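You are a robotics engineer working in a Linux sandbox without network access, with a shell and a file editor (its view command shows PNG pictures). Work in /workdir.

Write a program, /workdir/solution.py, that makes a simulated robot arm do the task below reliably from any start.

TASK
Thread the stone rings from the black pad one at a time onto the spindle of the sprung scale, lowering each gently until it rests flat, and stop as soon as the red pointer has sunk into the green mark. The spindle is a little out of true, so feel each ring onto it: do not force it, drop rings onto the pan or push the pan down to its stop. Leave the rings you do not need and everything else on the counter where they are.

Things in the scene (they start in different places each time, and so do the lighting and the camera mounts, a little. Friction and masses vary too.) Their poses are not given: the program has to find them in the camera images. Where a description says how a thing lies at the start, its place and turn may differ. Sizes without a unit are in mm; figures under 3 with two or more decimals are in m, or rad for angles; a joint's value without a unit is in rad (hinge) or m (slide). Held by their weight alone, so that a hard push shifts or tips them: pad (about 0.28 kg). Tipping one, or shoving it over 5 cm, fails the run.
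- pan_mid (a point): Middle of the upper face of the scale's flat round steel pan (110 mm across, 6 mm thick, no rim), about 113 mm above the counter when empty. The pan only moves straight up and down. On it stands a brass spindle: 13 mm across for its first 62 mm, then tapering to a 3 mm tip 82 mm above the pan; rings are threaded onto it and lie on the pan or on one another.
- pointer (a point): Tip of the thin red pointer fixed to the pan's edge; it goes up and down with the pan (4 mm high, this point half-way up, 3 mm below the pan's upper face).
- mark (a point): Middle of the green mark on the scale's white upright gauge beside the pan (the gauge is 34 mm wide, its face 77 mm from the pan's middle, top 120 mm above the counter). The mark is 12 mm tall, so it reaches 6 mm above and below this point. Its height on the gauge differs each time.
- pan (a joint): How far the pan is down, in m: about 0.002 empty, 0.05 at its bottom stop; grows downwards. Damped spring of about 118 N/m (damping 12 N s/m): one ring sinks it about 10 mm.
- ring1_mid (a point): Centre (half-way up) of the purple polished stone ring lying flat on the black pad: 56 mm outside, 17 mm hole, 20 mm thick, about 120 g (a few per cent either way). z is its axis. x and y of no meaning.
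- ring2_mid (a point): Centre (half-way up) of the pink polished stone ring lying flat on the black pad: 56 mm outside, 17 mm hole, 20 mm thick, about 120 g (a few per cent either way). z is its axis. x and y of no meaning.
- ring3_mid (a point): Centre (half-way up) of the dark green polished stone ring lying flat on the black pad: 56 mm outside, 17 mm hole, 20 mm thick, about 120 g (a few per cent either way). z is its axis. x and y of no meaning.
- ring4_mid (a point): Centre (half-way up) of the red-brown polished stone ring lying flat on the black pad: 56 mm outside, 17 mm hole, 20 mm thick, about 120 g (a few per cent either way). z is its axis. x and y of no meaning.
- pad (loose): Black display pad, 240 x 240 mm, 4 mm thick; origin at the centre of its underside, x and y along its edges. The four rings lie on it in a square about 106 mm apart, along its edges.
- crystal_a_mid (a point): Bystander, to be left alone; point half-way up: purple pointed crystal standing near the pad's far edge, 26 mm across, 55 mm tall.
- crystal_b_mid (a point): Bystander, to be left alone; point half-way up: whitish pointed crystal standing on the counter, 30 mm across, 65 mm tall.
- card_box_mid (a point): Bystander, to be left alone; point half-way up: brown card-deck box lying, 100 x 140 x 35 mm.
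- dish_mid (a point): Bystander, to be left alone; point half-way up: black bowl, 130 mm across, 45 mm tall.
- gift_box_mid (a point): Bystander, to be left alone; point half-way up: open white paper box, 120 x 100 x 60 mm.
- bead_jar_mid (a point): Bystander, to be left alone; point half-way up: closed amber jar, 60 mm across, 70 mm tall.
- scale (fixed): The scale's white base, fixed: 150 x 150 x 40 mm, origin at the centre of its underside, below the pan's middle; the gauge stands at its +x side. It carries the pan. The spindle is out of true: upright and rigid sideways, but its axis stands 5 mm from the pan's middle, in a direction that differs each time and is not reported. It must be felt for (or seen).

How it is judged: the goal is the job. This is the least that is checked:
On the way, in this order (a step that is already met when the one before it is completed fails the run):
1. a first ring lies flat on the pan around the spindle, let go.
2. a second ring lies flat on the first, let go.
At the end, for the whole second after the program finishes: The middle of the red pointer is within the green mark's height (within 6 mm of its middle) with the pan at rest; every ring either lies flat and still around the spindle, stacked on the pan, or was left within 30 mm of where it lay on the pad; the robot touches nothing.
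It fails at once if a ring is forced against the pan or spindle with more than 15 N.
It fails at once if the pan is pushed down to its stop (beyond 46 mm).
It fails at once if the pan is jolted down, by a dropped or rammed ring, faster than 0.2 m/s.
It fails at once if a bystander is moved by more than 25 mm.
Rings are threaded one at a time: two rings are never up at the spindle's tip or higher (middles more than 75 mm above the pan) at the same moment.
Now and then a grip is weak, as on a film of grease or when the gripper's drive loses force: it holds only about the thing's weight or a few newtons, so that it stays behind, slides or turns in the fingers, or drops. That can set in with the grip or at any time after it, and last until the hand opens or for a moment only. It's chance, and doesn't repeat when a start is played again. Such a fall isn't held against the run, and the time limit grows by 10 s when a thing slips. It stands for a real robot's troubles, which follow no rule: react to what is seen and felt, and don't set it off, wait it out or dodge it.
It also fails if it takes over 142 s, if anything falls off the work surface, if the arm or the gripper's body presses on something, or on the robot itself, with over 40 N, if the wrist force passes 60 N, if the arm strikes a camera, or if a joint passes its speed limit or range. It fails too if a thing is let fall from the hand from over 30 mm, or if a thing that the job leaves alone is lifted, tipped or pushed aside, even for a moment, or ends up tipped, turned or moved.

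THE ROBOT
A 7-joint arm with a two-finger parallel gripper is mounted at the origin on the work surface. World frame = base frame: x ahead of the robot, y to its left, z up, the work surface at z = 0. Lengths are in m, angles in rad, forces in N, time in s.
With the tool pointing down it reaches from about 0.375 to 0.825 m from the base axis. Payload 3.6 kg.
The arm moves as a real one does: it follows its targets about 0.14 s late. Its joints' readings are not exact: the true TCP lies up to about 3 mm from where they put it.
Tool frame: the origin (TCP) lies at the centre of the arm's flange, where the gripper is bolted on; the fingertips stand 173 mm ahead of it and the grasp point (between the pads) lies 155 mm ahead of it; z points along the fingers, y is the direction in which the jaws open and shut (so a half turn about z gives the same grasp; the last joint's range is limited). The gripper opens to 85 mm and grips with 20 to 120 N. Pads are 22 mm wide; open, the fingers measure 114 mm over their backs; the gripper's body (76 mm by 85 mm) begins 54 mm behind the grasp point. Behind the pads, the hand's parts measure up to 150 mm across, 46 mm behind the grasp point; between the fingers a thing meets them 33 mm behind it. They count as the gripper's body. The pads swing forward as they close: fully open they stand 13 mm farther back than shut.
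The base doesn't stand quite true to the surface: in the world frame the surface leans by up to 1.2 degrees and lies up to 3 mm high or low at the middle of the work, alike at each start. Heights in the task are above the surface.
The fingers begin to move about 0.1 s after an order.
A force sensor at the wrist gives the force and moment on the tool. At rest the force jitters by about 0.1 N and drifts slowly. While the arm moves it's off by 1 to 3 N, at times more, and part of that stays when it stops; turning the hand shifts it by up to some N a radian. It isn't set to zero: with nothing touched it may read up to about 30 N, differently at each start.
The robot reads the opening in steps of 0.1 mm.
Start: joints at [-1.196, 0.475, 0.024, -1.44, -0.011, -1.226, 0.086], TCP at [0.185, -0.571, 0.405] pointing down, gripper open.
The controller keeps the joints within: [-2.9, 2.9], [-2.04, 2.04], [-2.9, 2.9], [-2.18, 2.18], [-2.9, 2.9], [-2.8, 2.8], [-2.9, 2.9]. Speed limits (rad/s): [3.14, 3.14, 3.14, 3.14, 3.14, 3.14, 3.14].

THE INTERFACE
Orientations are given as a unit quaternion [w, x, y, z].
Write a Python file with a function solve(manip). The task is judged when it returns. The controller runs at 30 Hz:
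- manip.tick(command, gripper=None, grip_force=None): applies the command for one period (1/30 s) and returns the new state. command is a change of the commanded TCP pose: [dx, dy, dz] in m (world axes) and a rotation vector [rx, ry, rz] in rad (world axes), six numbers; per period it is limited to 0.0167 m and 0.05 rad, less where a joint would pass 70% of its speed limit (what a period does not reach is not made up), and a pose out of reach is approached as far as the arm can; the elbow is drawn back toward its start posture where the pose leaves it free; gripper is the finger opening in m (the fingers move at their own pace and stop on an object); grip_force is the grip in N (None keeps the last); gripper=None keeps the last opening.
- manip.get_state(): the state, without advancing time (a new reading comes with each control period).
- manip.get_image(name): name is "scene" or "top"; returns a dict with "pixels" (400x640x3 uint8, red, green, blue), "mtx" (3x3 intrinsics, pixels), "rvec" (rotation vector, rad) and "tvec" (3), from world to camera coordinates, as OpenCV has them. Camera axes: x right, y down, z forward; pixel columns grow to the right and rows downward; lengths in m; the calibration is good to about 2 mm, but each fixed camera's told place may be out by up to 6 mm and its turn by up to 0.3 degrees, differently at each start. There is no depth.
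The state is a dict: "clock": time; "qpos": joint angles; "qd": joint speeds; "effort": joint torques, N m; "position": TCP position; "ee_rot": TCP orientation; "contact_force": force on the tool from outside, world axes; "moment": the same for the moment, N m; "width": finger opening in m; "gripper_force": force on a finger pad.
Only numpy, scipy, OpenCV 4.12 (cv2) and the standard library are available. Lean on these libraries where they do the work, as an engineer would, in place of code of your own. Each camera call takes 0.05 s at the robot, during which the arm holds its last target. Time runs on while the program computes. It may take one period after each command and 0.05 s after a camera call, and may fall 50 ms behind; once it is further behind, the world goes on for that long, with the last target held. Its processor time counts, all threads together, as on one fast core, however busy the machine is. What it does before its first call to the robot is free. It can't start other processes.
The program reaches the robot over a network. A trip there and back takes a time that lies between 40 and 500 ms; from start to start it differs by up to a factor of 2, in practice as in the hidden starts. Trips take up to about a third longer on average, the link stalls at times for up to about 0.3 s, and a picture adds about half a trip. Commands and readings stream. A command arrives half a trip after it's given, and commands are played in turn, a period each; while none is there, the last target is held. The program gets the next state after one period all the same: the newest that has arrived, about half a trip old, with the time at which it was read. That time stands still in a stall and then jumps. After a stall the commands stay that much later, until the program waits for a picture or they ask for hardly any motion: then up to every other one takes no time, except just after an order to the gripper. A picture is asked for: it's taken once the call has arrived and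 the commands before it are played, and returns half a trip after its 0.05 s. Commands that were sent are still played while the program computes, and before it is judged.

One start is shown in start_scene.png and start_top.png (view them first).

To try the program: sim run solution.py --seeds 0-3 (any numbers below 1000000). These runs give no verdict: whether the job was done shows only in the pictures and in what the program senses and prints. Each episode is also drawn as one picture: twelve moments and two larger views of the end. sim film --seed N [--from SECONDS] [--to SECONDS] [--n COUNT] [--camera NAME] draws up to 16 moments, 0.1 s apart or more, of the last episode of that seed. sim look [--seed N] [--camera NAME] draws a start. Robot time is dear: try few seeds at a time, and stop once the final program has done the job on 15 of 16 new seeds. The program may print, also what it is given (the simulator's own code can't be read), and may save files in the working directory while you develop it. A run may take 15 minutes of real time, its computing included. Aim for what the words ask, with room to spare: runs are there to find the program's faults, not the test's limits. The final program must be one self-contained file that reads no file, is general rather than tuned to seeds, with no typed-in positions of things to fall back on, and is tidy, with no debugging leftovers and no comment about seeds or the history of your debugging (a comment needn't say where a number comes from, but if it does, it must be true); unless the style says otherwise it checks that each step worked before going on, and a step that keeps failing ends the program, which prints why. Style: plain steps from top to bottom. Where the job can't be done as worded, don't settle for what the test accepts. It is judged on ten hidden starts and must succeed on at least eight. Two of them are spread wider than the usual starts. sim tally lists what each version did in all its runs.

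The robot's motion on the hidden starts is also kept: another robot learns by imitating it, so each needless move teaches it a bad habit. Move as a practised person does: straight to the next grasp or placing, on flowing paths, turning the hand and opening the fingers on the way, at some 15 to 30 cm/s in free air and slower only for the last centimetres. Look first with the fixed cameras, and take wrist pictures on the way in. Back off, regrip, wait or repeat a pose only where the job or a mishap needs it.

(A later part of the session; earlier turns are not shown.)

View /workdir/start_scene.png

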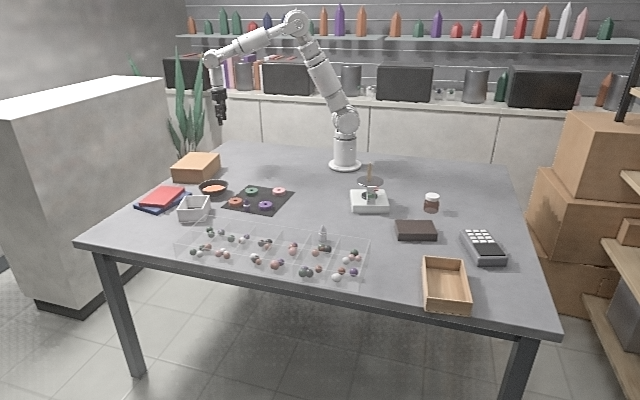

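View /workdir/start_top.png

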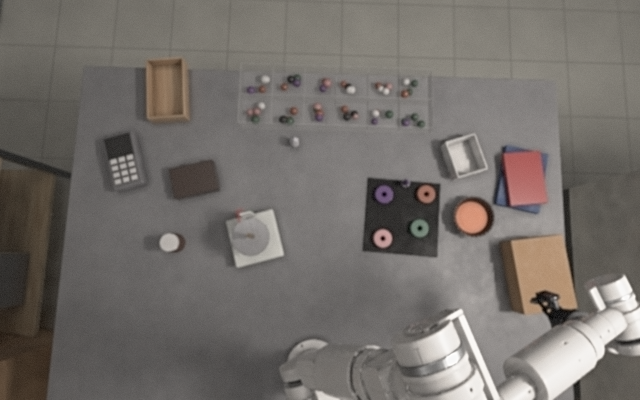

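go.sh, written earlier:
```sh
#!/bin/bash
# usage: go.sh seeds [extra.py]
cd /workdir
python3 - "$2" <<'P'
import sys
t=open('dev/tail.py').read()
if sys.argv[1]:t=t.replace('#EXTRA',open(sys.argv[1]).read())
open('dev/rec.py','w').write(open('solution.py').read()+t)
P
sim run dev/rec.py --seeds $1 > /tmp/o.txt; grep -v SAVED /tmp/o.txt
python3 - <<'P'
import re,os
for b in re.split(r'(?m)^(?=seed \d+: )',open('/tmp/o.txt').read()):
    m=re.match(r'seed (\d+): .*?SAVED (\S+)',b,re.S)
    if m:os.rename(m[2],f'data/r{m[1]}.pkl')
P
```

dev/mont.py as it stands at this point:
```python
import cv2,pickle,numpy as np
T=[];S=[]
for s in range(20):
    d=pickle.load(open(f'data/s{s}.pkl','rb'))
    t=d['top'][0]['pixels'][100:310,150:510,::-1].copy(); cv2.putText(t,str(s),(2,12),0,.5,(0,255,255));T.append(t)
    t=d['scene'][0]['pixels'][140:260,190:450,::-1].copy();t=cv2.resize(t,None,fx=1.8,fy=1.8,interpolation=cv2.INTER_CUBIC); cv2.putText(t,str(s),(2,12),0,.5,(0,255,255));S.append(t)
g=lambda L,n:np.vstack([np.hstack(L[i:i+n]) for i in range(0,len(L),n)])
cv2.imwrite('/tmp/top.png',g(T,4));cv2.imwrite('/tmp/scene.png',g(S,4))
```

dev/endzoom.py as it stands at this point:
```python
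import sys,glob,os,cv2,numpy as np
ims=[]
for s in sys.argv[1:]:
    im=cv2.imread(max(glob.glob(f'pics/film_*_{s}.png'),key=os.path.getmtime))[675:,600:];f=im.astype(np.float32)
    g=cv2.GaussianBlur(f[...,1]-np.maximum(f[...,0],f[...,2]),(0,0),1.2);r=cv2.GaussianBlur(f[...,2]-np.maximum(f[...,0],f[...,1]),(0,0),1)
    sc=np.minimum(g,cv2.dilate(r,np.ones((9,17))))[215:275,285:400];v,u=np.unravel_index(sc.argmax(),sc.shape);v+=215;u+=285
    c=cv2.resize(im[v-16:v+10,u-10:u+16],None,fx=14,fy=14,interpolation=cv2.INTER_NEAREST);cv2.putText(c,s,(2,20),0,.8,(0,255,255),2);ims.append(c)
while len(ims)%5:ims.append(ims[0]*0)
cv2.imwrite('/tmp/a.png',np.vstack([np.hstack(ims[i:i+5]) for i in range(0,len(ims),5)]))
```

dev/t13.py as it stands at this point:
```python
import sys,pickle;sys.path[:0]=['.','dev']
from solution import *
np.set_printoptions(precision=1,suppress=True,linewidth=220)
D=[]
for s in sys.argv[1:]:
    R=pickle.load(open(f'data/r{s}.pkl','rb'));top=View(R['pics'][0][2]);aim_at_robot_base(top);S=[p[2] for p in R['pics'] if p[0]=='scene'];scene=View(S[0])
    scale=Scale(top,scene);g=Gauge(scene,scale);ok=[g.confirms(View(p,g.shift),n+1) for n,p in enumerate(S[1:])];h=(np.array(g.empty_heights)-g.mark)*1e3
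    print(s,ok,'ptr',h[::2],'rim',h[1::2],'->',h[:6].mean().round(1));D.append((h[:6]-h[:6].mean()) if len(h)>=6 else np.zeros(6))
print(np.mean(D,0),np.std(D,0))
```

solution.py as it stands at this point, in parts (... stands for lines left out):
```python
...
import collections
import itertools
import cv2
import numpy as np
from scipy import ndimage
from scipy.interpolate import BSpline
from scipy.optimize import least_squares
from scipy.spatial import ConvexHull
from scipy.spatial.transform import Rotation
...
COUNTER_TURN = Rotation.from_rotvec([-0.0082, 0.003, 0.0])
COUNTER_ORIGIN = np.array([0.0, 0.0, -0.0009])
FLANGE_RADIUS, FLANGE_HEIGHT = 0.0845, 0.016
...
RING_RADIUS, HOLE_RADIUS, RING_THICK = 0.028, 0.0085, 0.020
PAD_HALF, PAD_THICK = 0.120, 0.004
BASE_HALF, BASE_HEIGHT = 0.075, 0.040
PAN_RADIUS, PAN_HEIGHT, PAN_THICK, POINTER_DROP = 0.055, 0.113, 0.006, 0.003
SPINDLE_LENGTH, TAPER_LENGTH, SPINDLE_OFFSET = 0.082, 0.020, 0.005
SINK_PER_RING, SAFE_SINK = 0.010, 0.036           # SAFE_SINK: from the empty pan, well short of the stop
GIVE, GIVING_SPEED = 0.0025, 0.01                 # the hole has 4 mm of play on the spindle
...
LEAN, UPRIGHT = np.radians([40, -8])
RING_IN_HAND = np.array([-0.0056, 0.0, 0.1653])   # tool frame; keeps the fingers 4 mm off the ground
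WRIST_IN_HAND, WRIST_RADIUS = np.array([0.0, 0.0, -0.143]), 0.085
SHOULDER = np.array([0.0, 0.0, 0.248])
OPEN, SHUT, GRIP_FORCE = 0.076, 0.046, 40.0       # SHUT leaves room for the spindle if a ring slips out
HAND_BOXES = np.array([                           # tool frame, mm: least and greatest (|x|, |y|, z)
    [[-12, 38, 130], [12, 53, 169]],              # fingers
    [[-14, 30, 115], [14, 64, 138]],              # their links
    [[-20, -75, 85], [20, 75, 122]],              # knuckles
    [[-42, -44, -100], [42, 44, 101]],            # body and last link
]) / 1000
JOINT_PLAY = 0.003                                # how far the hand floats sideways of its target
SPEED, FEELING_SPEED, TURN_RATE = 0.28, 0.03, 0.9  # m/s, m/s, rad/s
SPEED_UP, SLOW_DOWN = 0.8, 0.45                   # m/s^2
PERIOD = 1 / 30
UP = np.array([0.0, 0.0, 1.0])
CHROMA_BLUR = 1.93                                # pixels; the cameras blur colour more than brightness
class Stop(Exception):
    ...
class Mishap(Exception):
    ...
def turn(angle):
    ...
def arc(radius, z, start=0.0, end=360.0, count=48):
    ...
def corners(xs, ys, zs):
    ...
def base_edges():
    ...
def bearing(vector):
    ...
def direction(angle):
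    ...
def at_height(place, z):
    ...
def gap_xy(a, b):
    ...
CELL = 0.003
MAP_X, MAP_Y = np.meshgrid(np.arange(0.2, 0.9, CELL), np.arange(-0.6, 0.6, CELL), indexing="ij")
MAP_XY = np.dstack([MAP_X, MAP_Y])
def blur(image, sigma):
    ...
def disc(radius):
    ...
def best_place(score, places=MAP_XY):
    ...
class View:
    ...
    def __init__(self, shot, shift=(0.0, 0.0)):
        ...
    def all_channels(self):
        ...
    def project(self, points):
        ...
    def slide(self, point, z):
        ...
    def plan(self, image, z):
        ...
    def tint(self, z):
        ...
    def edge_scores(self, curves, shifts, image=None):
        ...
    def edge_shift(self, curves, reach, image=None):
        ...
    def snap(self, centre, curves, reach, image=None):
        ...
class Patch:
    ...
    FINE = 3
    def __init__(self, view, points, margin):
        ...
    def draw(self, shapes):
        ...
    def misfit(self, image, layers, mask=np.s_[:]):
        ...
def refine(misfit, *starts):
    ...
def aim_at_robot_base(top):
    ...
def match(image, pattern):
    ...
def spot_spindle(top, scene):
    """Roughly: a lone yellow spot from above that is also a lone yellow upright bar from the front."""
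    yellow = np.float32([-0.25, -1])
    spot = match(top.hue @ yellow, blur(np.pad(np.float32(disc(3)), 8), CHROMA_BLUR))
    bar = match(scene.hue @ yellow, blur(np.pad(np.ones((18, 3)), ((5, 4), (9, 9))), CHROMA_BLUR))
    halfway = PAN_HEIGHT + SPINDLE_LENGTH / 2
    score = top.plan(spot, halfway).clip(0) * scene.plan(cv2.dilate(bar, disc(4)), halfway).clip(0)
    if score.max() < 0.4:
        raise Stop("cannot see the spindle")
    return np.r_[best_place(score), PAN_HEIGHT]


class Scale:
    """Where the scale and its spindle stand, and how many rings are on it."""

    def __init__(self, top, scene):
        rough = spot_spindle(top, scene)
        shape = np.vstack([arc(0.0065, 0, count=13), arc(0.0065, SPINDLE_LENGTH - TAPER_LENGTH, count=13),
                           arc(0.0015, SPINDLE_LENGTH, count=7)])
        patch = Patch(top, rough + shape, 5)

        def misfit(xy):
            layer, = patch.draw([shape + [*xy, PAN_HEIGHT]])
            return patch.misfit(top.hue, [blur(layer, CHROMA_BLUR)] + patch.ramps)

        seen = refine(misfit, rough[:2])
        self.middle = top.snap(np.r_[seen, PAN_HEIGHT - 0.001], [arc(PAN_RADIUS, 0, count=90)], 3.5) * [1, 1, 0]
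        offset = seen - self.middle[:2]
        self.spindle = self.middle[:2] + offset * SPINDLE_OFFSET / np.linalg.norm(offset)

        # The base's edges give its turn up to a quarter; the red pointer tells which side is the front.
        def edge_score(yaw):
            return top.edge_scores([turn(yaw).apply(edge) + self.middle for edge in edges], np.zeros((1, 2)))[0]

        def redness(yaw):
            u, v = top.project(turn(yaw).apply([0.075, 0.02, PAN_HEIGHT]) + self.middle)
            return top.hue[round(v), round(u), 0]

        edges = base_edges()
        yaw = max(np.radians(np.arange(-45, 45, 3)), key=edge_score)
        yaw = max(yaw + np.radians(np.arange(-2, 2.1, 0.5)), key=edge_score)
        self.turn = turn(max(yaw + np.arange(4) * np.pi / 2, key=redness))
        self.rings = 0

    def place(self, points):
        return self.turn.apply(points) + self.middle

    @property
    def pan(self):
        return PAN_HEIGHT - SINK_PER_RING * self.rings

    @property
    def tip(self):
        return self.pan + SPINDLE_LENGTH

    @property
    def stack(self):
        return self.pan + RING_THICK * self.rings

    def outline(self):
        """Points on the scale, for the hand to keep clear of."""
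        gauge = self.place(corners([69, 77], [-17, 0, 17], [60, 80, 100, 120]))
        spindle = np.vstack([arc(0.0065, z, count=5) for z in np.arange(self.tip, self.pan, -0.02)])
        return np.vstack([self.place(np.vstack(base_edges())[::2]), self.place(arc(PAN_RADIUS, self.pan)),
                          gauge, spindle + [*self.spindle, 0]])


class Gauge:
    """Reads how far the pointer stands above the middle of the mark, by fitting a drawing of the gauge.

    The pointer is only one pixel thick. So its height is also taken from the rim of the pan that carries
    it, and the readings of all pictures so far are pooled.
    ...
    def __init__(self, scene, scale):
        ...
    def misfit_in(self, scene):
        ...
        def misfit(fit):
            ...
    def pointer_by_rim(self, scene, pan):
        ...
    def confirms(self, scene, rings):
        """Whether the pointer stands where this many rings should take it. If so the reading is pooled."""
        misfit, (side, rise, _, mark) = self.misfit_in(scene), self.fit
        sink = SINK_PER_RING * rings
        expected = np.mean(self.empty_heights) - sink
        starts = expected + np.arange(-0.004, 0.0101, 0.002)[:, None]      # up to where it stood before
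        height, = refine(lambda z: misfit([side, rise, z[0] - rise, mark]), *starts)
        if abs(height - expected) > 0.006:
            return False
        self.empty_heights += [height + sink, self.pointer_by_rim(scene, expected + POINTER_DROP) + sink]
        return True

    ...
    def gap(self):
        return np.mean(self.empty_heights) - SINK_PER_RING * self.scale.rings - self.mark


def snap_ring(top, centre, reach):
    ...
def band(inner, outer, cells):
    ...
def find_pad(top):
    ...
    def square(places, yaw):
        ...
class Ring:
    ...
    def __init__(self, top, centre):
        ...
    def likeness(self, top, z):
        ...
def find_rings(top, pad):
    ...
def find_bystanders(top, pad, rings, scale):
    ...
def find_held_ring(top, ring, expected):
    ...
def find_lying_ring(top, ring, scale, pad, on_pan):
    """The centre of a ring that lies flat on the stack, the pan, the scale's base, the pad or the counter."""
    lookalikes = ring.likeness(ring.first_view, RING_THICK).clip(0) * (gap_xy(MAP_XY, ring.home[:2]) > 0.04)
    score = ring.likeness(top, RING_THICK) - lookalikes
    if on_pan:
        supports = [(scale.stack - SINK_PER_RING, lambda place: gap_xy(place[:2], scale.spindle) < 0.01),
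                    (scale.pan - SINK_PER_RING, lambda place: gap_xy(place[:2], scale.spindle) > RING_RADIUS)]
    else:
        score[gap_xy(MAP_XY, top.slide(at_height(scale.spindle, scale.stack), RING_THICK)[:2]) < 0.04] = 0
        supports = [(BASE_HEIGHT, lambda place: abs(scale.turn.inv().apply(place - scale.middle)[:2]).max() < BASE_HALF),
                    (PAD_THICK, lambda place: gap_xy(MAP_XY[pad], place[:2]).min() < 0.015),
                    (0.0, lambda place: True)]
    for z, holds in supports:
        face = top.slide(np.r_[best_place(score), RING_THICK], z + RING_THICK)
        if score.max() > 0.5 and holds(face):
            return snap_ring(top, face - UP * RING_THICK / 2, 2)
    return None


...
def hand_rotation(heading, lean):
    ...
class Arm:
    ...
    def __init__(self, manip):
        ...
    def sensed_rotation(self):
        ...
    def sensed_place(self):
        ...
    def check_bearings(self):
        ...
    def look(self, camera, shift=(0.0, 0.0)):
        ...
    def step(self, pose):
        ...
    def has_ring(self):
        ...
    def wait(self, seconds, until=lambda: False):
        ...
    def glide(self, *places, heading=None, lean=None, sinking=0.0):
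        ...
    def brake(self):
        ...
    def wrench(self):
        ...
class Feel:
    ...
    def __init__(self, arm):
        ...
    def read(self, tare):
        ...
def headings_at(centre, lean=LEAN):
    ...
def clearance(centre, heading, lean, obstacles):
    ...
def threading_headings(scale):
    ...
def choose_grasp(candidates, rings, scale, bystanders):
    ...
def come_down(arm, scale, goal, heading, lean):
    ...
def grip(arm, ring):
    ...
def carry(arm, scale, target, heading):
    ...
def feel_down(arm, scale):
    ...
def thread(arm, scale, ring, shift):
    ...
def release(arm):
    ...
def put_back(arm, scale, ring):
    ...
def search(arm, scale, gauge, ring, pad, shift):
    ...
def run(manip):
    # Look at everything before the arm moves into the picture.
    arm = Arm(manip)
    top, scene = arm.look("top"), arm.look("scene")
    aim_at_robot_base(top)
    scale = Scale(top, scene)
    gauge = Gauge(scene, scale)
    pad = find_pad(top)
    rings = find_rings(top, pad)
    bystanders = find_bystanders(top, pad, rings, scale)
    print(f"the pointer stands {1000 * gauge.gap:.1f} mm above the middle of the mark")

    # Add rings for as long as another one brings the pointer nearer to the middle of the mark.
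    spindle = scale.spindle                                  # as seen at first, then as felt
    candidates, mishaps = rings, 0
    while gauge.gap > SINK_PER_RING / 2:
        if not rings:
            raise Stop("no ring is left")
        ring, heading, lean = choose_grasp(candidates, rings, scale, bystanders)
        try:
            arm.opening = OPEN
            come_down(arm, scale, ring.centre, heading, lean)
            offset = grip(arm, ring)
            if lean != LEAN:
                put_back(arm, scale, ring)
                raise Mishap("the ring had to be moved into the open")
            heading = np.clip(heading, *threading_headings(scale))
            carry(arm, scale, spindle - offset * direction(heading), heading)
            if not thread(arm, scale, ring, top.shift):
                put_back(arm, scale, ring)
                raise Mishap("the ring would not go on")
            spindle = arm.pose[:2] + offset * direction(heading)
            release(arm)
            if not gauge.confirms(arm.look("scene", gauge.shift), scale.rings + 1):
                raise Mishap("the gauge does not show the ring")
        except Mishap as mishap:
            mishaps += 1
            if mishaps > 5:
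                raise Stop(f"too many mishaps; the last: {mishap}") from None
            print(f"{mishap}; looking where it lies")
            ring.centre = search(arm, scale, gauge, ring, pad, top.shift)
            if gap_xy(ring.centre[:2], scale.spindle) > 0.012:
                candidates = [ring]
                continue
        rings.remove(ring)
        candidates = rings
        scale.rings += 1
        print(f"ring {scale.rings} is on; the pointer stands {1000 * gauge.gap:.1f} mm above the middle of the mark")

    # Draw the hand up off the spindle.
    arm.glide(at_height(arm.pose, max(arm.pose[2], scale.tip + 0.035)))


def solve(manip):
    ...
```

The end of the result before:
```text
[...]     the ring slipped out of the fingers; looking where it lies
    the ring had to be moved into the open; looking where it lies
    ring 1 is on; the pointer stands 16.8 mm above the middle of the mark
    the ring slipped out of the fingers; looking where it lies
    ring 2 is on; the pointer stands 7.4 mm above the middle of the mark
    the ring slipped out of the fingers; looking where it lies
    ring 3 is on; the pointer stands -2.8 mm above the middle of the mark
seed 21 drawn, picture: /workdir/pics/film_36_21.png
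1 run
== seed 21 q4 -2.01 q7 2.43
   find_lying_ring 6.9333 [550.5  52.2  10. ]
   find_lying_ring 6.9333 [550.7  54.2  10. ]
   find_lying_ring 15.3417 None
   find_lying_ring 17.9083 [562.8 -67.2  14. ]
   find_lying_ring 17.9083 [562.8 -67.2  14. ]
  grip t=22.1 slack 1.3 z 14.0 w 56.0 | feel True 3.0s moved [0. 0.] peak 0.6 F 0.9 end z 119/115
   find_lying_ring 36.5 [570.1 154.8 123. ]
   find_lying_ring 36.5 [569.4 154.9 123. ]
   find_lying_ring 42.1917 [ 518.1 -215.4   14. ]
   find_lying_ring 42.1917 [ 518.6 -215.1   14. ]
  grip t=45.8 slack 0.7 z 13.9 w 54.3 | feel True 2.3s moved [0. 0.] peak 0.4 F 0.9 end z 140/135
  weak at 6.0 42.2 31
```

```bash
cd /workdir && python3 - <<'P'
s=open('solution.py').read()
def rep(a,b):
    global s
    assert s.count(a)==1,a
    s=s.replace(a,b)
rep('''    # Add rings for as long as another one brings the pointer nearer to the middle of the mark.
''','''    # The job takes two rings at least; add more while that brings the pointer nearer the middle of the mark.
''')
rep("    while gauge.gap > SINK_PER_RING / 2:","    while scale.rings < 2 or gauge.gap > SINK_PER_RING / 2:")
rep('''    print(f"the pointer stands {1000 * gauge.gap:.1f} mm above the middle of the mark")''','''    print(f"empty pan: the pointer is {1000 * gauge.gap:+.1f} mm from the middle of the mark")''')
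rep('''is on; the pointer stands {1000 * gauge.gap:.1f} mm above the middle of the mark")''','''is on: the pointer is {1000 * gauge.gap:+.1f} mm from the middle of the mark")''')
open('solution.py','w').write(s)
P
python3 - <<'P'
from solution import *
import pickle
for r in np.arange(0.30,0.81,0.04):
    print(round(r,2),[ (lambda h:(np.degrees(h[[0,-1]]).round().tolist() if len(h) else None))(headings_at(np.r_[r,0,z])) for z in (0.014,PAN_HEIGHT)])
A=[]
for s in range(20):
    P=pickle.load(open(f'data/s{s}.pkl','rb'));t0=View(P['top'][0]);aim_at_robot_base(t0);rings=find_rings(t0,find_pad(t0));sc=Scale(t0,View(P['scene'][0]));c=np.mean([r.home for r in rings],0)
    A.append([*c[:2],min(gap_xy(r.home,0) for r in rings),max(gap_xy(r.home,0) for r in rings),*sc.middle[:2],gap_xy(sc.middle,0),np.degrees(sc.turn.as_rotvec()[2]),gap_xy(c,sc.middle)])
print(np.min(A,0).round(2),np.max(A,0).round(2),sep='\n')
P
python3 -m pyflakes solution.py 2>&1 | head; awk 'length>120{print FILENAME": "FNR": "length}' solution.py
```

```text
0.3 [None, None]
0.34 [[50.0, 55.0], [50.0, 60.0]]
0.38 [[50.0, 70.0], [50.0, 75.0]]
0.42 [[50.0, 85.0], [50.0, 85.0]]
0.46 [[50.0, 95.0], [50.0, 100.0]]
0.5 [[50.0, 105.0], [50.0, 110.0]]
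0.54 [[50.0, 115.0], [50.0, 120.0]]
0.58 [[50.0, 130.0], [50.0, 135.0]]
0.62 [[50.0, 140.0], [50.0, 140.0]]
0.66 [[50.0, 140.0], [50.0, 140.0]]
0.7 [[60.0, 140.0], [65.0, 140.0]]
0.74 [[75.0, 140.0], [75.0, 140.0]]
0.78 [[85.0, 140.0], [90.0, 140.0]]
[  0.45  -0.31   0.42   0.55   0.48   0.08   0.5  -28.5    0.25]
[ 0.57 -0.12  0.55  0.69  0.58  0.33  0.64 20.5   0.59]
solution.py: 462: 121
```

```bash
cd /workdir && python3 - <<'P'
s=open('solution.py').read()
a='''        supports = [(BASE_HEIGHT, lambda place: abs(scale.turn.inv().apply(place - scale.middle)[:2]).max() < BASE_HALF),'''
assert a in s
s=s.replace(a,'''        supports = [(BASE_HEIGHT, lambda place: max(abs(scale.turn.inv().apply(place - scale.middle)[:2])) < BASE_HALF),''')
open('solution.py','w').write(s)
import re,collections
c=collections.Counter(re.findall(r'[A-Za-z_]\w*',s))
import ast
names=set()
for n in ast.walk(ast.parse(s)):
    if isinstance(n,ast.Name) and isinstance(n.ctx,ast.Store):names.add(n.id)
    if isinstance(n,(ast.FunctionDef,ast.ClassDef)):names.add(n.name)
    if isinstance(n,ast.Attribute) and isinstance(n.ctx,ast.Store):names.add(n.attr)
    if isinstance(n,ast.arg):names.add(n.arg)
print([n for n in names if c[n]<2])
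P
awk 'length>120' solution.py; sim run solution.py --seeds 100-103
```

```text
[]
seed 100: ran (27.93 s, 0.2 s of it while the program computed)
  peaks (forces smoothed over 0.04 s; joint_speed as a share of its limit): {'wrist_N': 6.55, 'joint_speed': 0.33}
  printed:
    empty pan: the pointer is +23.0 mm from the middle of the mark
    the ring slipped out of the fingers; looking where it lies
    ring 1 is on: the pointer is +13.0 mm from the middle of the mark
    ring 2 is on: the pointer is +2.8 mm from the middle of the mark
seed 101: ran (26.43 s, 0.25 s of it while the program computed)
  peaks (forces smoothed over 0.04 s; joint_speed as a share of its limit): {'wrist_N': 8.84, 'joint_speed': 0.38}
  printed:
    empty pan: the pointer is +19.2 mm from the middle of the mark
    ring 1 is on: the pointer is +8.8 mm from the middle of the mark
    ring 2 is on: the pointer is -1.0 mm from the middle of the mark
seed 102: ran (26.15 s, 0.45 s of it while the program computed)
  peaks (forces smoothed over 0.04 s; joint_speed as a share of its limit): {'wrist_N': 7.31, 'joint_speed': 0.49}
  printed:
    empty pan: the pointer is +19.3 mm from the middle of the mark
    ring 1 is on: the pointer is +8.8 mm from the middle of the mark
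    ring 2 is on: the pointer is -1.3 mm from the middle of the mark
seed 103: ran (35.43 s, 0.35 s of it while the program computed)
  peaks (forces smoothed over 0.04 s; joint_speed as a share of its limit): {'wrist_N': 8.26, 'joint_speed': 0.46}
  printed:
    empty pan: the pointer is +30.7 mm from the middle of the mark
    ring 1 is on: the pointer is +19.5 mm from the middle of the mark
    ring 2 is on: the pointer is +9.8 mm from the middle of the mark
    ring 3 is on: the pointer is +0.1 mm from the middle of the mark
seed 100 drawn, picture: /workdir/pics/film_40_100.png
seed 101 drawn, picture: /workdir/pics/film_40_101.png
seed 102 drawn, picture: /workdir/pics/film_40_102.png
seed 103 drawn, picture: /workdir/pics/film_40_103.png
4 run
```

```bash
cd /workdir && cat > dev/ends.py <<'P'
import sys,glob,os,cv2,numpy as np
rows=[]
for s in sys.argv[1:]:
    im=cv2.imread(max(glob.glob(f'pics/film_*_{s}.png'),key=os.path.getmtime));sc=im[675:,600:];f=sc.astype(np.float32)
    g=cv2.GaussianBlur(f[...,1]-np.maximum(f[...,0],f[...,2]),(0,0),1.2);r=cv2.GaussianBlur(f[...,2]-np.maximum(f[...,0],f[...,1]),(0,0),1)
    lum=cv2.blur(f.mean(2),(25,9));w=np.roll(lum,-14,0)>175
    q=(np.minimum(g,cv2.dilate(r,np.ones((9,17))))*w)[205:275,285:420];v,u=np.unravel_index(q.argmax(),q.shape);v+=205;u+=285
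    z=cv2.resize(sc[v-50:v+22,u-30:u+42],(396,396),interpolation=cv2.INTER_CUBIC);zz=cv2.resize(sc[v-11:v+11,u-9:u+13],(396,396),interpolation=cv2.INTER_CUBIC)
    row=np.hstack([cv2.resize(im[745:1025,40:540],(707,396),interpolation=cv2.INTER_CUBIC),z,zz]);cv2.putText(row,s,(2,22),0,.8,(0,255,255),2);rows.append(row)
cv2.imwrite('/tmp/a.png',np.vstack(rows))
P
python3 dev/ends.py 100 101 102 103
```

View /tmp/a.png

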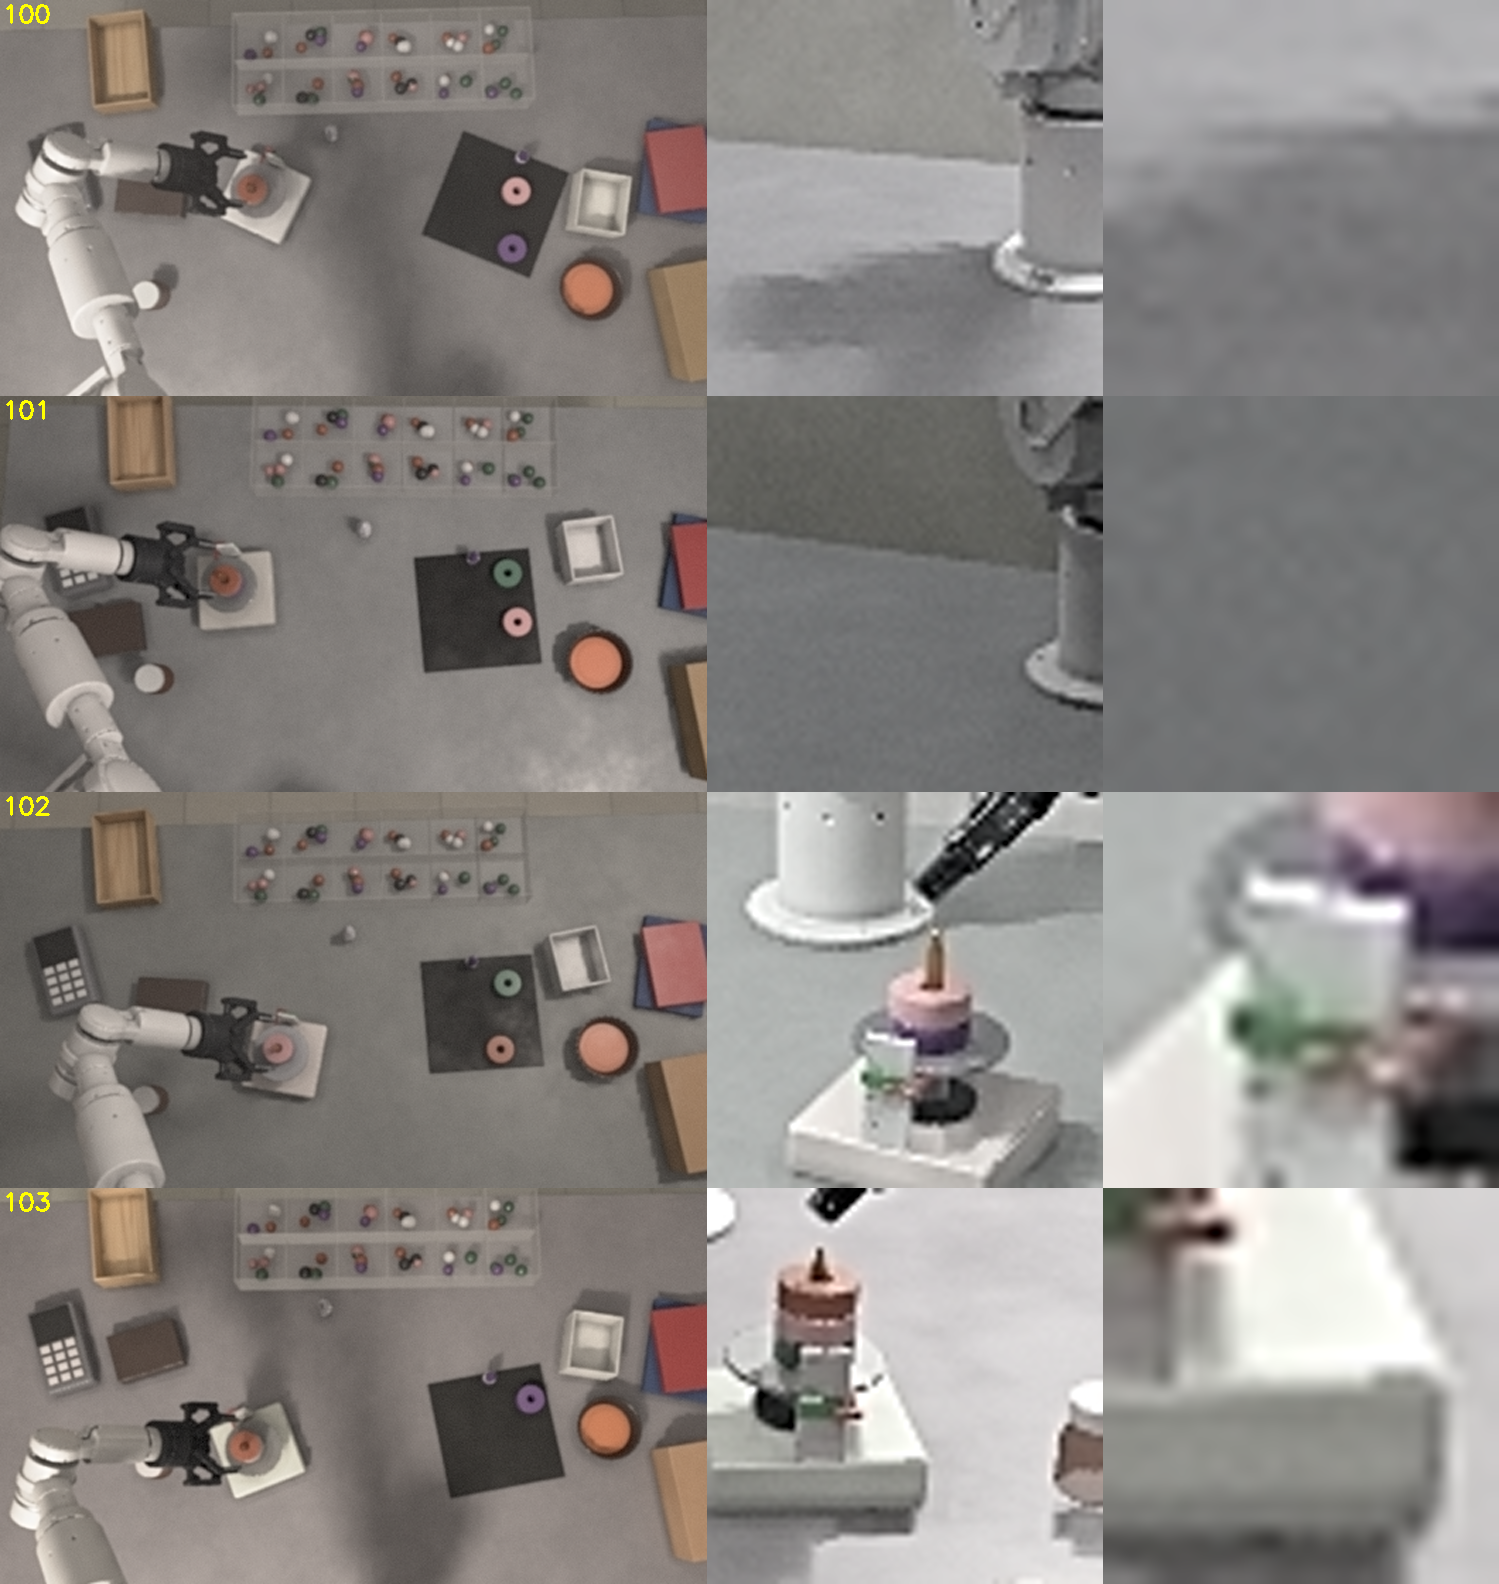

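```bash
cd /workdir && sed -i 's/)))\*w)\[205:275,285:420\]/))))[215:275,285:400]/; s/v+=205/v+=215/; s/im\[745:1025,40:540\],(707,396)/im[785:1015,100:510],(707,396)/' dev/ends.py; sim run solution.py --seeds 104-107; python3 dev/ends.py 100 101 104 105 106 107; python3 -c "
import cv2;im=cv2.imread('/tmp/a.png');cv2.imwrite('/tmp/a.png',cv2.resize(im,None,fx=.75,fy=.75,interpolation=cv2.INTER_AREA))"
```

View /tmp/a.png

```text
seed 104: ran (23.4 s, 0.31 s of it while the program computed)
  peaks (forces smoothed over 0.04 s; joint_speed as a share of its limit): {'wrist_N': 6.68, 'joint_speed': 0.34}
  printed:
    empty pan: the pointer is +19.4 mm from the middle of the mark
    ring 1 is on: the pointer is +9.9 mm from the middle of the mark
    ring 2 is on: the pointer is +0.7 mm from the middle of the mark
seed 105: ran (23.78 s, 0.23 s of it while the program computed)
  peaks (forces smoothed over 0.04 s; joint_speed as a share of its limit): {'wrist_N': 9.17, 'joint_speed': 0.51}
  printed:
    empty pan: the pointer is +19.1 mm from the middle of the mark
    ring 1 is on: the pointer is +8.8 mm from the middle of the mark
    ring 2 is on: the pointer is -1.0 mm from the middle of the mark
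seed 106: ran (24.32 s, 0.28 s of it while the program computed)
  peaks (forces smoothed over 0.04 s; joint_speed as a share of its limit): {'wrist_N': 7.82, 'joint_speed': 0.35}
  printed:
    empty pan: the pointer is +15.9 mm from the middle of the mark
    ring 1 is on: the pointer is +6.4 mm from the middle of the mark
    ring 2 is on: the pointer is -3.2 mm from the middle of the mark
seed 107: ran (35.89 s, 0.24 s of it while the program computed)
  peaks (forces smoothed over 0.04 s; joint_speed as a share of its limit): {'wrist_N': 13.85, 'joint_speed': 0.45}
  printed:
    empty pan: the pointer is +26.1 mm from the middle of the mark
    ring 1 is on: the pointer is +16.2 mm from the middle of the mark
    ring 2 is on: the pointer is +5.3 mm from the middle of the mark
    ring 3 is on: the pointer is -4.4 mm from the middle of the mark
seed 104 drawn, picture: /workdir/pics/film_44_104.png
seed 105 drawn, picture: /workdir/pics/film_44_105.png
seed 106 drawn, picture: /workdir/pics/film_44_106.png
seed 107 drawn, picture: /workdir/pics/film_44_107.png
4 run
```

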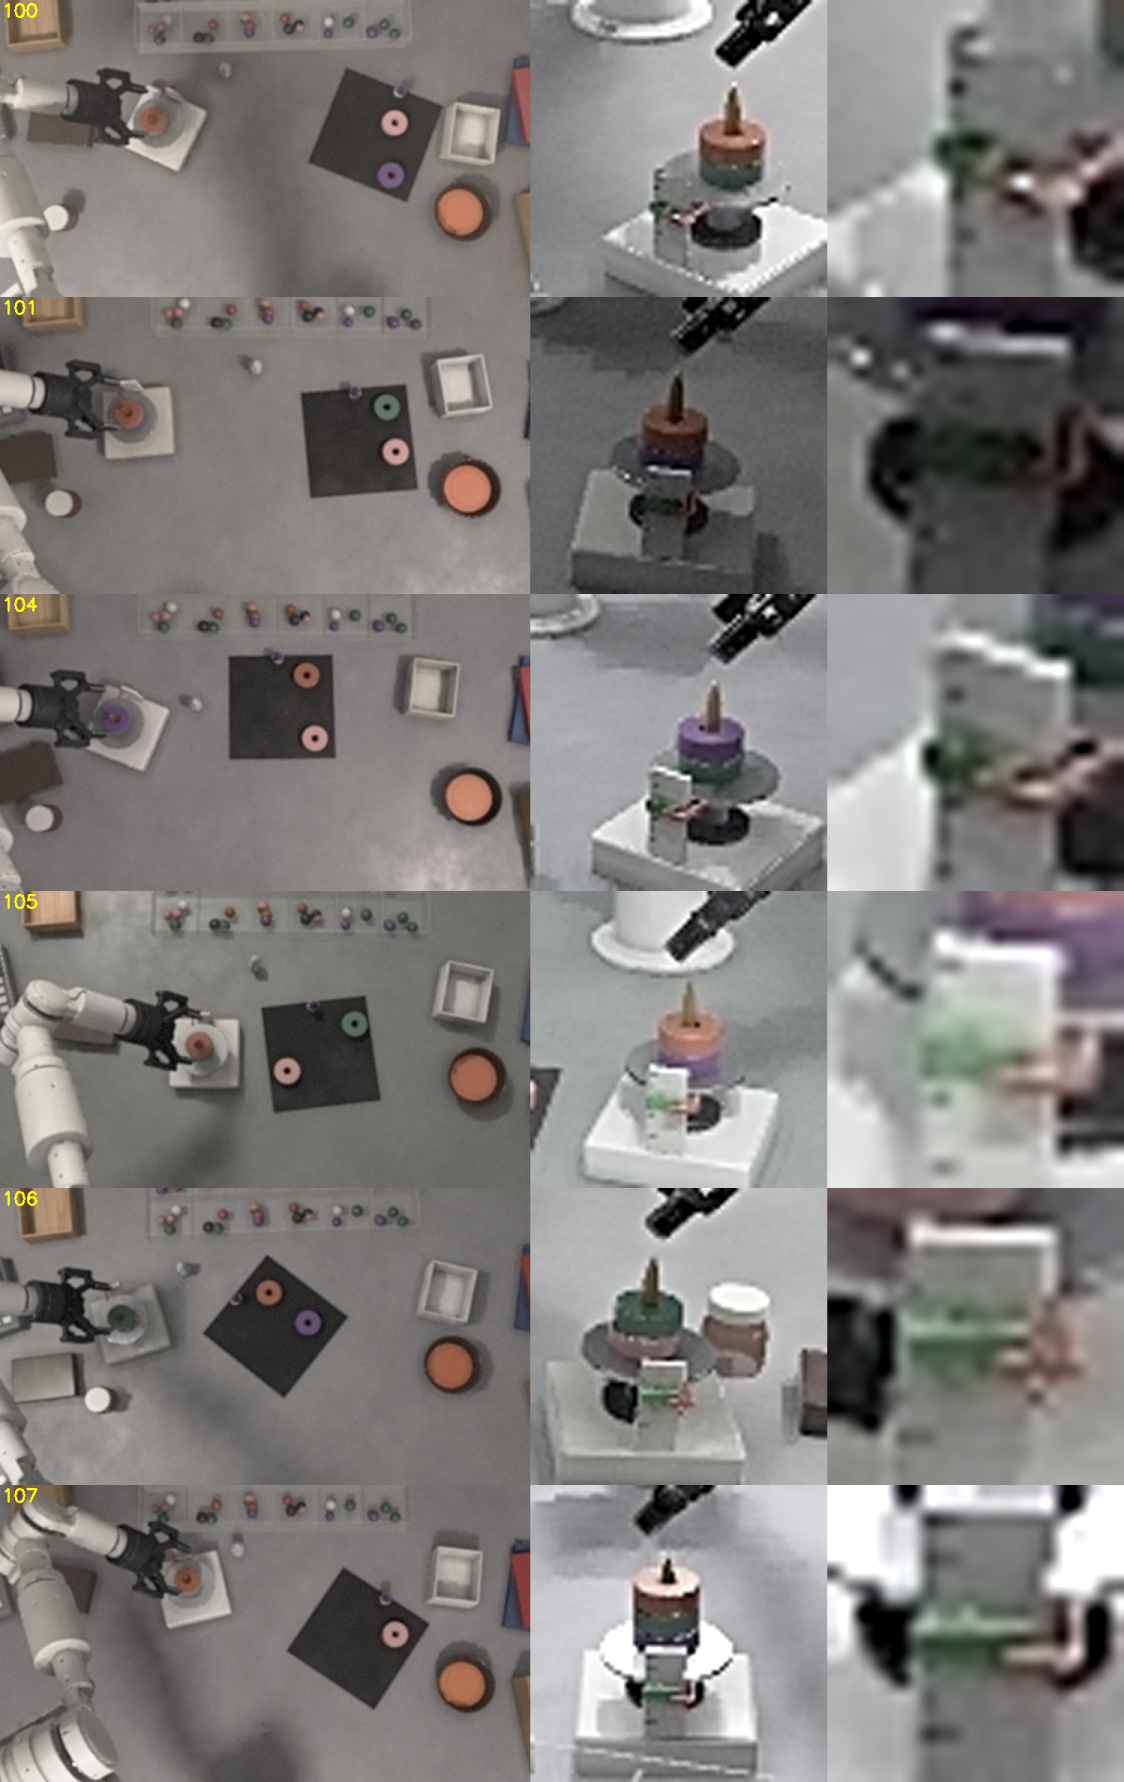

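```bash
cd /workdir && dev/go.sh 107; python3 dev/sum.py 107; python3 dev/t13.py 107; python3 - <<'P'
import pickle,numpy as np
from scipy import ndimage
L=pickle.load(open('data/r107.pkl','rb'))['log'];F=np.array([l['contact_force'] for l in L]);F-=F[0];n=np.linalg.norm(F,axis=1)
for i in np.where(n>7)[0][::2]:print(round(L[i]['clock'],2),F[i].round(1),L[i]['stack'][1:4],(L[i]['place']*1e3).round(1))
P
```

```text
seed 107: ran (35.86 s, 0.15 s of it while the program computed)
  peaks (forces smoothed over 0.04 s; joint_speed as a share of its limit): {'wrist_N': 14.02, 'joint_speed': 0.46}
  printed:
    empty pan: the pointer is +26.1 mm from the middle of the mark
    ring 1 is on: the pointer is +16.2 mm from the middle of the mark
    ring 2 is on: the pointer is +5.6 mm from the middle of the mark
    ring 3 is on: the pointer is -4.2 mm from the middle of the mark
seed 107 drawn, picture: /workdir/pics/film_45_107.png
1 run
== seed 107 q4 -1.98 q7 2.65
  grip t=5.0 slack 3.5 z 17.4 w 54.9 | feel True 4.2s moved [3.9 1.6] peak 4.7 F 4.7 end z 121/115
  grip t=15.9 slack -0.0 z 13.6 w 55.2 | feel True 3.0s moved [0. 0.] peak 0.4 F 1.2 end z 131/125
  grip t=25.8 slack -0.5 z 13.3 w 54.3 | feel True 3.7s moved [-1.7 -3.3] peak 3.5 F 4.2 end z 140/135
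107 [True, True, True] ptr [26.2 26.4 21.8 26.2] rim [26.1 26.1 26.8 26.6] -> 25.6
[ 0.6  0.5  0.8  0.6 -3.8  1.3] [0. 0. 0. 0. 0. 0.]
4.97 [ 0.5 -0.8  7.8] ['wait', 'grip', 'w'] [ 478.4 -159.6   17.4]
5.12 [2.  0.  7.3] ['glide', 'carry', 'w'] [ 478.3 -159.3   17.5]
5.18 [2.8 0.  7.7] ['glide', 'carry', 'w'] [ 478.3 -159.3   17.5]
5.21 [ 3.1 -0.3  7.7] ['glide', 'carry', 'w'] [ 478.3 -159.3   17.5]
5.28 [ 3.9 -0.5  8. ] ['glide', 'carry', 'w'] [ 478.3 -159.3   17.5]
5.39 [ 3.9 -0.1  7.5] ['glide', 'carry', 'w'] [ 478.3 -159.3   17.5]
5.46 [ 3.6 -0.5  7.5] ['glide', 'carry', 'w'] [ 478.3 -159.3   17.5]
5.5 [ 3.6 -0.3  7.6] ['glide', 'carry', 'w'] [ 478.3 -159.3   17.5]
5.57 [ 3.5 -0.3  7.6] ['glide', 'carry', 'w'] [ 478.3 -159.3   17.5]
5.64 [ 3.9 -0.5  7.1] ['glide', 'carry', 'w'] [ 478.3 -159.3   17.5]
5.74 [ 3.8 -0.9  6. ] ['glide', 'carry', 'w'] [ 478.1 -159.3   17.6]
15.92 [ 0.1 -2.1  7.5] ['glide', 'carry', 'w'] [ 577.7 -216.3   13.8]
16.21 [2.1 0.6 7.1] ['glide', 'carry', 'w'] [ 577.6 -216.4   13.9]
16.27 [ 2.3 -0.2  7. ] ['glide', 'carry', 'w'] [ 577.6 -216.4   13.9]
16.34 [2.3 0.1 6.9] ['glide', 'carry', 'w'] [ 577.6 -216.4   13.9]
25.83 [ 5.5  3.  17. ] ['wait', 'grip', 'w'] [ 426.1 -272.8   13.3]
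25.9 [-1.4 -0.9  8.7] ['glide', 'carry', 'w'] [ 426.1 -272.8   13.4]
25.97 [ 1.  -0.4 12.1] ['glide', 'carry', 'w'] [ 426.1 -272.8   13.4]
26.03 [ 2.7  0.2 14.2] ['glide', 'carry', 'w'] [ 426.1 -272.8   13.3]
26.1 [ 2.6 -0.9 14. ] ['glide', 'carry', 'w'] [ 426.1 -272.8   13.3]
26.17 [ 2.8 -0.5 14.3] ['glide', 'carry', 'w'] [ 426.1 -272.8   13.3]
26.21 [ 2.8 -0.8 14.4] ['glide', 'carry', 'w'] [ 426.1 -272.8   13.3]
26.23 [ 2.8 -0.6 14.2] ['glide', 'carry', 'w'] [ 426.1 -272.8   13.3]
26.3 [ 2.9 -0.6 14.2] ['glide', 'carry', 'w'] [ 426.1 -272.8   13.3]
26.48 [ 0.8 -0.8 11.3] ['glide', 'carry', 'w'] [ 426.1 -272.8   13.4]
26.49 [ 0.2 -0.3 10.2] ['glide', 'carry', 'w'] [ 426.1 -272.8   13.4]
```

```bash
cd /workdir && python3 - <<'P'
s=open('solution.py').read()
assert s.count('np.mean(self.empty_heights)')==2
s=s.replace('np.mean(self.empty_heights)','np.median(self.empty_heights)')
a='''it, and the readings of all pictures so far are pooled.'''
assert a in s
s=s.replace(a,'it, and the readings of all pictures so far are pooled by their median.')
open('solution.py','w').write(s)
P
sed -i 's/h\[:6\].mean().round(1))/np.median(h[:6]).round(1))/' dev/t13.py; python3 dev/t13.py 1 2 3 4 5 6 7 8 9 107 20; sed -n '/^class Ring/,/^# -.*the arm/p;/^def thread(/,$p' solution.py
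```

```text
1 [True, True, True] ptr [28.6 26.2 28.7 28.4] rim [29.  29.6 28.4 28.6] -> 28.6
2 [True, True, True] ptr [28.9 27.9 27.8 27.3] rim [29.4 29.5 29.1 28.5] -> 29.0
3 [True, True, True] ptr [23.1 26.6 25.5 26.9] rim [24.8 25.7 24.8 24.8] -> 25.2
4 [True, True] ptr [20.  19.6 23.5] rim [22.3 22.7 22.7] -> 22.5
5 [True, True, True] ptr [27.7 24.9 26.9 26.7] rim [25.4 27.4 26.4 27.1] -> 26.7
6 [True, True] ptr [21.1 20.8 20.3] rim [22.  22.2 22.4] -> 21.6
7 [True, True, True] ptr [32.2 32.1 34.  32.5] rim [32.5 33.  33.8 32.7] -> 32.7
8 [True, True, True] ptr [27.  27.  27.1 28.5] rim [26.8 25.6 26.2 28. ] -> 26.9
9 [True, True] ptr [16.5 21.2 20. ] rim [18.8 17.3 17.8] -> 18.3
107 [True, True, True] ptr [26.2 26.4 21.8 26.2] rim [26.1 26.1 26.8 26.8] -> 26.1
20 [True, True, True] ptr [30.5 31.2 30.1 33.4] rim [31.9 31.4 29.5 32.7] -> 30.9
[-0.4  0.2 -0.2  0.4 -0.1  0.1] [1.1 0.6 1.5 0.8 1.5 0.7]
class Ring:
    """Where a ring lies, and the first picture of it, by which it can be known again."""

    def __init__(self, top, centre):
        self.first_view = top
        self.home = self.centre = centre

    def likeness(self, top, z):
        """For each place of the map at height z: the share of the ring's colour there, less that around it."""
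        on_ring = abs(gap_xy(MAP_XY, self.home[:2]) - 0.018) < 0.004
        tint = np.median(self.first_view.tint(PAD_THICK + RING_THICK)[on_ring], axis=0)
        red, blue = tint / (tint @ tint)
        along, across = cv2.split(cv2.transform(top.tint(z), np.float32([[red, blue], [-blue, red]])))
        face, around = band(0.011, 0.025, 17), band(0.041, 0.051, 17)
        return cv2.filter2D(np.clip(2 * along - 3 * abs(across), 0, 1), -1, face / face.sum() - around / around.sum())


def find_rings(top, pad):
    face = PAD_THICK + RING_THICK
    score = match(top.plan(top.luma, face), blur(band(HOLE_RADIUS, RING_RADIUS, 12), 1)) * pad
    rings = []
    while len(rings) < 4 and score.max() > 0.7:
        place = best_place(score)
        score[gap_xy(MAP_XY, place) < 2 * RING_RADIUS - 0.005] = 0
        rings.append(Ring(top, snap_ring(top, np.r_[place, face - RING_THICK / 2], 1.5)))
    if len(rings) < 2:
        raise Stop("cannot see the rings on the pad")
    return rings


def find_bystanders(top, pad, rings, scale):
    """Points on everything else that stands about, each thing taken to be as tall as the crystals."""
    light = np.log(blur(top.luma, 0.8) + 25)
    edges = top.plan(cv2.morphologyEx(light, cv2.MORPH_GRADIENT, disc(1)), 0.04) > 0.12
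    edges &= ~ndimage.binary_dilation(pad, iterations=7)
    edges &= gap_xy(MAP_XY, top.slide(scale.middle + UP * 0.07, 0.04)[:2]) > 0.125
    blue = cv2.morphologyEx(top.hue[..., 1].copy(), cv2.MORPH_TOPHAT, disc(10))
    purple = (top.plan(blue, 0.035) > 0.05) & ndimage.binary_dilation(pad, iterations=8)
    for ring in rings:
        purple &= gap_xy(MAP_XY, ring.centre[:2]) > RING_RADIUS + 0.012
    places = MAP_XY[::2, ::2][(edges | ndimage.binary_dilation(purple))[::2, ::2]]
    return np.vstack([np.c_[places, np.full(len(places), z)] for z in (0.02, 0.04, 0.06)])


def find_held_ring(top, ring, expected):
    """The centre of the ring in the fingers, or None if it is not seen near the expected place."""
    score = ring.likeness(top, expected[2] + RING_THICK / 2)
    score[gap_xy(MAP_XY, expected[:2]) > 0.02] = 0
    return snap_ring(top, np.r_[best_place(score), expected[2]], 2) if score.max() > 0.4 else None


def find_lying_ring(top, ring, scale, pad, on_pan):
    """The centre of a ring that lies flat on the stack, the pan, the scale's base, the pad or the counter."""
    lookalikes = ring.likeness(ring.first_view, RING_THICK).clip(0) * (gap_xy(MAP_XY, ring.home[:2]) > 0.04)
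    score = ring.likeness(top, RING_THICK) - lookalikes
    if on_pan:
        supports = [(scale.stack - SINK_PER_RING, lambda place: gap_xy(place[:2], scale.spindle) < 0.01),
                    (scale.pan - SINK_PER_RING, lambda place: gap_xy(place[:2], scale.spindle) > RING_RADIUS)]
    else:
        score[gap_xy(MAP_XY, top.slide(at_height(scale.spindle, scale.stack), RING_THICK)[:2]) < 0.04] = 0
        supports = [(BASE_HEIGHT, lambda place: max(abs(scale.turn.inv().apply(place - scale.middle)[:2])) < BASE_HALF),
                    (PAD_THICK, lambda place: gap_xy(MAP_XY[pad], place[:2]).min() < 0.015),
                    (0.0, lambda place: True)]
    for z, holds in supports:
        face = top.slide(np.r_[best_place(score), RING_THICK], z + RING_THICK)
        if score.max() > 0.5 and holds(face):
            return snap_ring(top, face - UP * RING_THICK / 2, 2)
    return None


# ---------------------------------------------------------------------------------------- the arm
def thread(arm, scale, ring, shift):
    """Get the ring onto the pan; if it sticks, lift it clear and aim anew. Returns whether it went on."""
    for tries_left in (2, 1, 0):
        if feel_down(arm, scale):
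            return True
        print("the ring sticks; looking at how it sits in the fingers")
        arm.glide(at_height(arm.pose, scale.tip + RING_THICK / 2 + 0.025))
        arm.wait(0.3)
        top = arm.look("top", shift)
        arm.check_bearings()
        seen = find_held_ring(top, ring, arm.pose[:3])
        if seen is None or not tries_left:
            return False
        target = arm.sensed_place()[:2] + scale.spindle - seen[:2]
        arm.glide(at_height(target, arm.pose[2] - 0.005), at_height(target, arm.pose[2] - 0.012),
                  sinking=FEELING_SPEED)


def release(arm):
    arm.holding, arm.opening = False, OPEN
    arm.wait(0.35)


def put_back(arm, scale, ring):
    """Let the ring go just above its own place on the pad, where it can be gripped afresh."""
    here = arm.pose[:3]
    if here[2] < scale.pan - PAN_THICK and gap_xy(here, scale.middle) < 0.1:     # out from under the pan
        arm.glide(here + UP * 0.005, at_height(scale.middle[:2] + 0.1 * direction(bearing(here - scale.middle)),
                                               here[2] + 0.005))
    come_down(arm, scale, ring.home + UP * 0.012, bearing(ring.home) + np.radians(90), arm.pose[4])
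    release(arm)


def search(arm, scale, gauge, ring, pad, shift):
    """Find a ring that is out of the hand, moving the hand out of the view if need be."""
    arm.brake()
    arm.opening = OPEN
    clear = at_height(arm.pose, max(arm.pose[2], scale.tip + 0.045))
    places = [turn(angle).apply(clear) for angle in (0.0, 0.4, -0.5)]
    if gap_xy(clear, scale.middle) > 0.1 and arm.pose[2] > 0.05:
        places.insert(0, arm.pose[:3])
    for place in places:
        if np.linalg.norm(place - arm.pose[:3]) > 0.005:
            arm.glide(at_height(arm.pose, place[2]), place, heading=arm.pose[3] + bearing(place) - bearing(arm.pose))
        on_pan = gauge.confirms(arm.look("scene", gauge.shift), scale.rings + 1)
        last = None
        for _ in range(6):                                   # until it is seen lying still
            centre = find_lying_ring(arm.look("top", shift), ring, scale, pad, on_pan)
            if centre is None:
                break
            if last is not None and gap_xy(centre, last) < 0.002:
                return centre
            last = centre
    raise Stop("a ring has fallen and is not to be seen lying flat")


def run(manip):
    # Look at everything before the arm moves into the picture.
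    arm = Arm(manip)
    top, scene = arm.look("top"), arm.look("scene")
    aim_at_robot_base(top)
    scale = Scale(top, scene)
    gauge = Gauge(scene, scale)
    pad = find_pad(top)
    rings = find_rings(top, pad)
    bystanders = find_bystanders(top, pad, rings, scale)
    print(f"empty pan: the pointer is {1000 * gauge.gap:+.1f} mm from the middle of the mark")

    # The job takes two rings at least; add more while that brings the pointer nearer the middle of the mark.
    spindle = scale.spindle                                  # as seen at first, then as felt
    candidates, mishaps = rings, 0
    while scale.rings < 2 or gauge.gap > SINK_PER_RING / 2:
        if not rings:
            raise Stop("no ring is left")
        ring, heading, lean = choose_grasp(candidates, rings, scale, bystanders)
        try:
            arm.opening = OPEN
            come_down(arm, scale, ring.centre, heading, lean)
            offset = grip(arm, ring)
            if lean != LEAN:
                put_back(arm, scale, ring)
                raise Mishap("the ring had to be moved into the open")
            heading = np.clip(heading, *threading_headings(scale))
            carry(arm, scale, spindle - offset * direction(heading), heading)
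            if not thread(arm, scale, ring, top.shift):
                put_back(arm, scale, ring)
                raise Mishap("the ring would not go on")
            spindle = arm.pose[:2] + offset * direction(heading)
            release(arm)
            if not gauge.confirms(arm.look("scene", gauge.shift), scale.rings + 1):
                raise Mishap("the gauge does not show the ring")
        except Mishap as mishap:
            mishaps += 1
            if mishaps > 5:
                raise Stop(f"too many mishaps; the last: {mishap}") from None
            print(f"{mishap}; looking where it lies")
            ring.centre = search(arm, scale, gauge, ring, pad, top.shift)
            if gap_xy(ring.centre[:2], scale.spindle) > 0.012:
                candidates = [ring]
                continue
        rings.remove(ring)
        candidates = rings
        scale.rings += 1
        print(f"ring {scale.rings} is on: the pointer is {1000 * gauge.gap:+.1f} mm from the middle of the mark")

    # Draw the hand up off the spindle.
    arm.glide(at_height(arm.pose, max(arm.pose[2], scale.tip + 0.035)))


def solve(manip):
    try:
        run(manip)
    except Stop as reason:
        print("stopped:", reason)
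```

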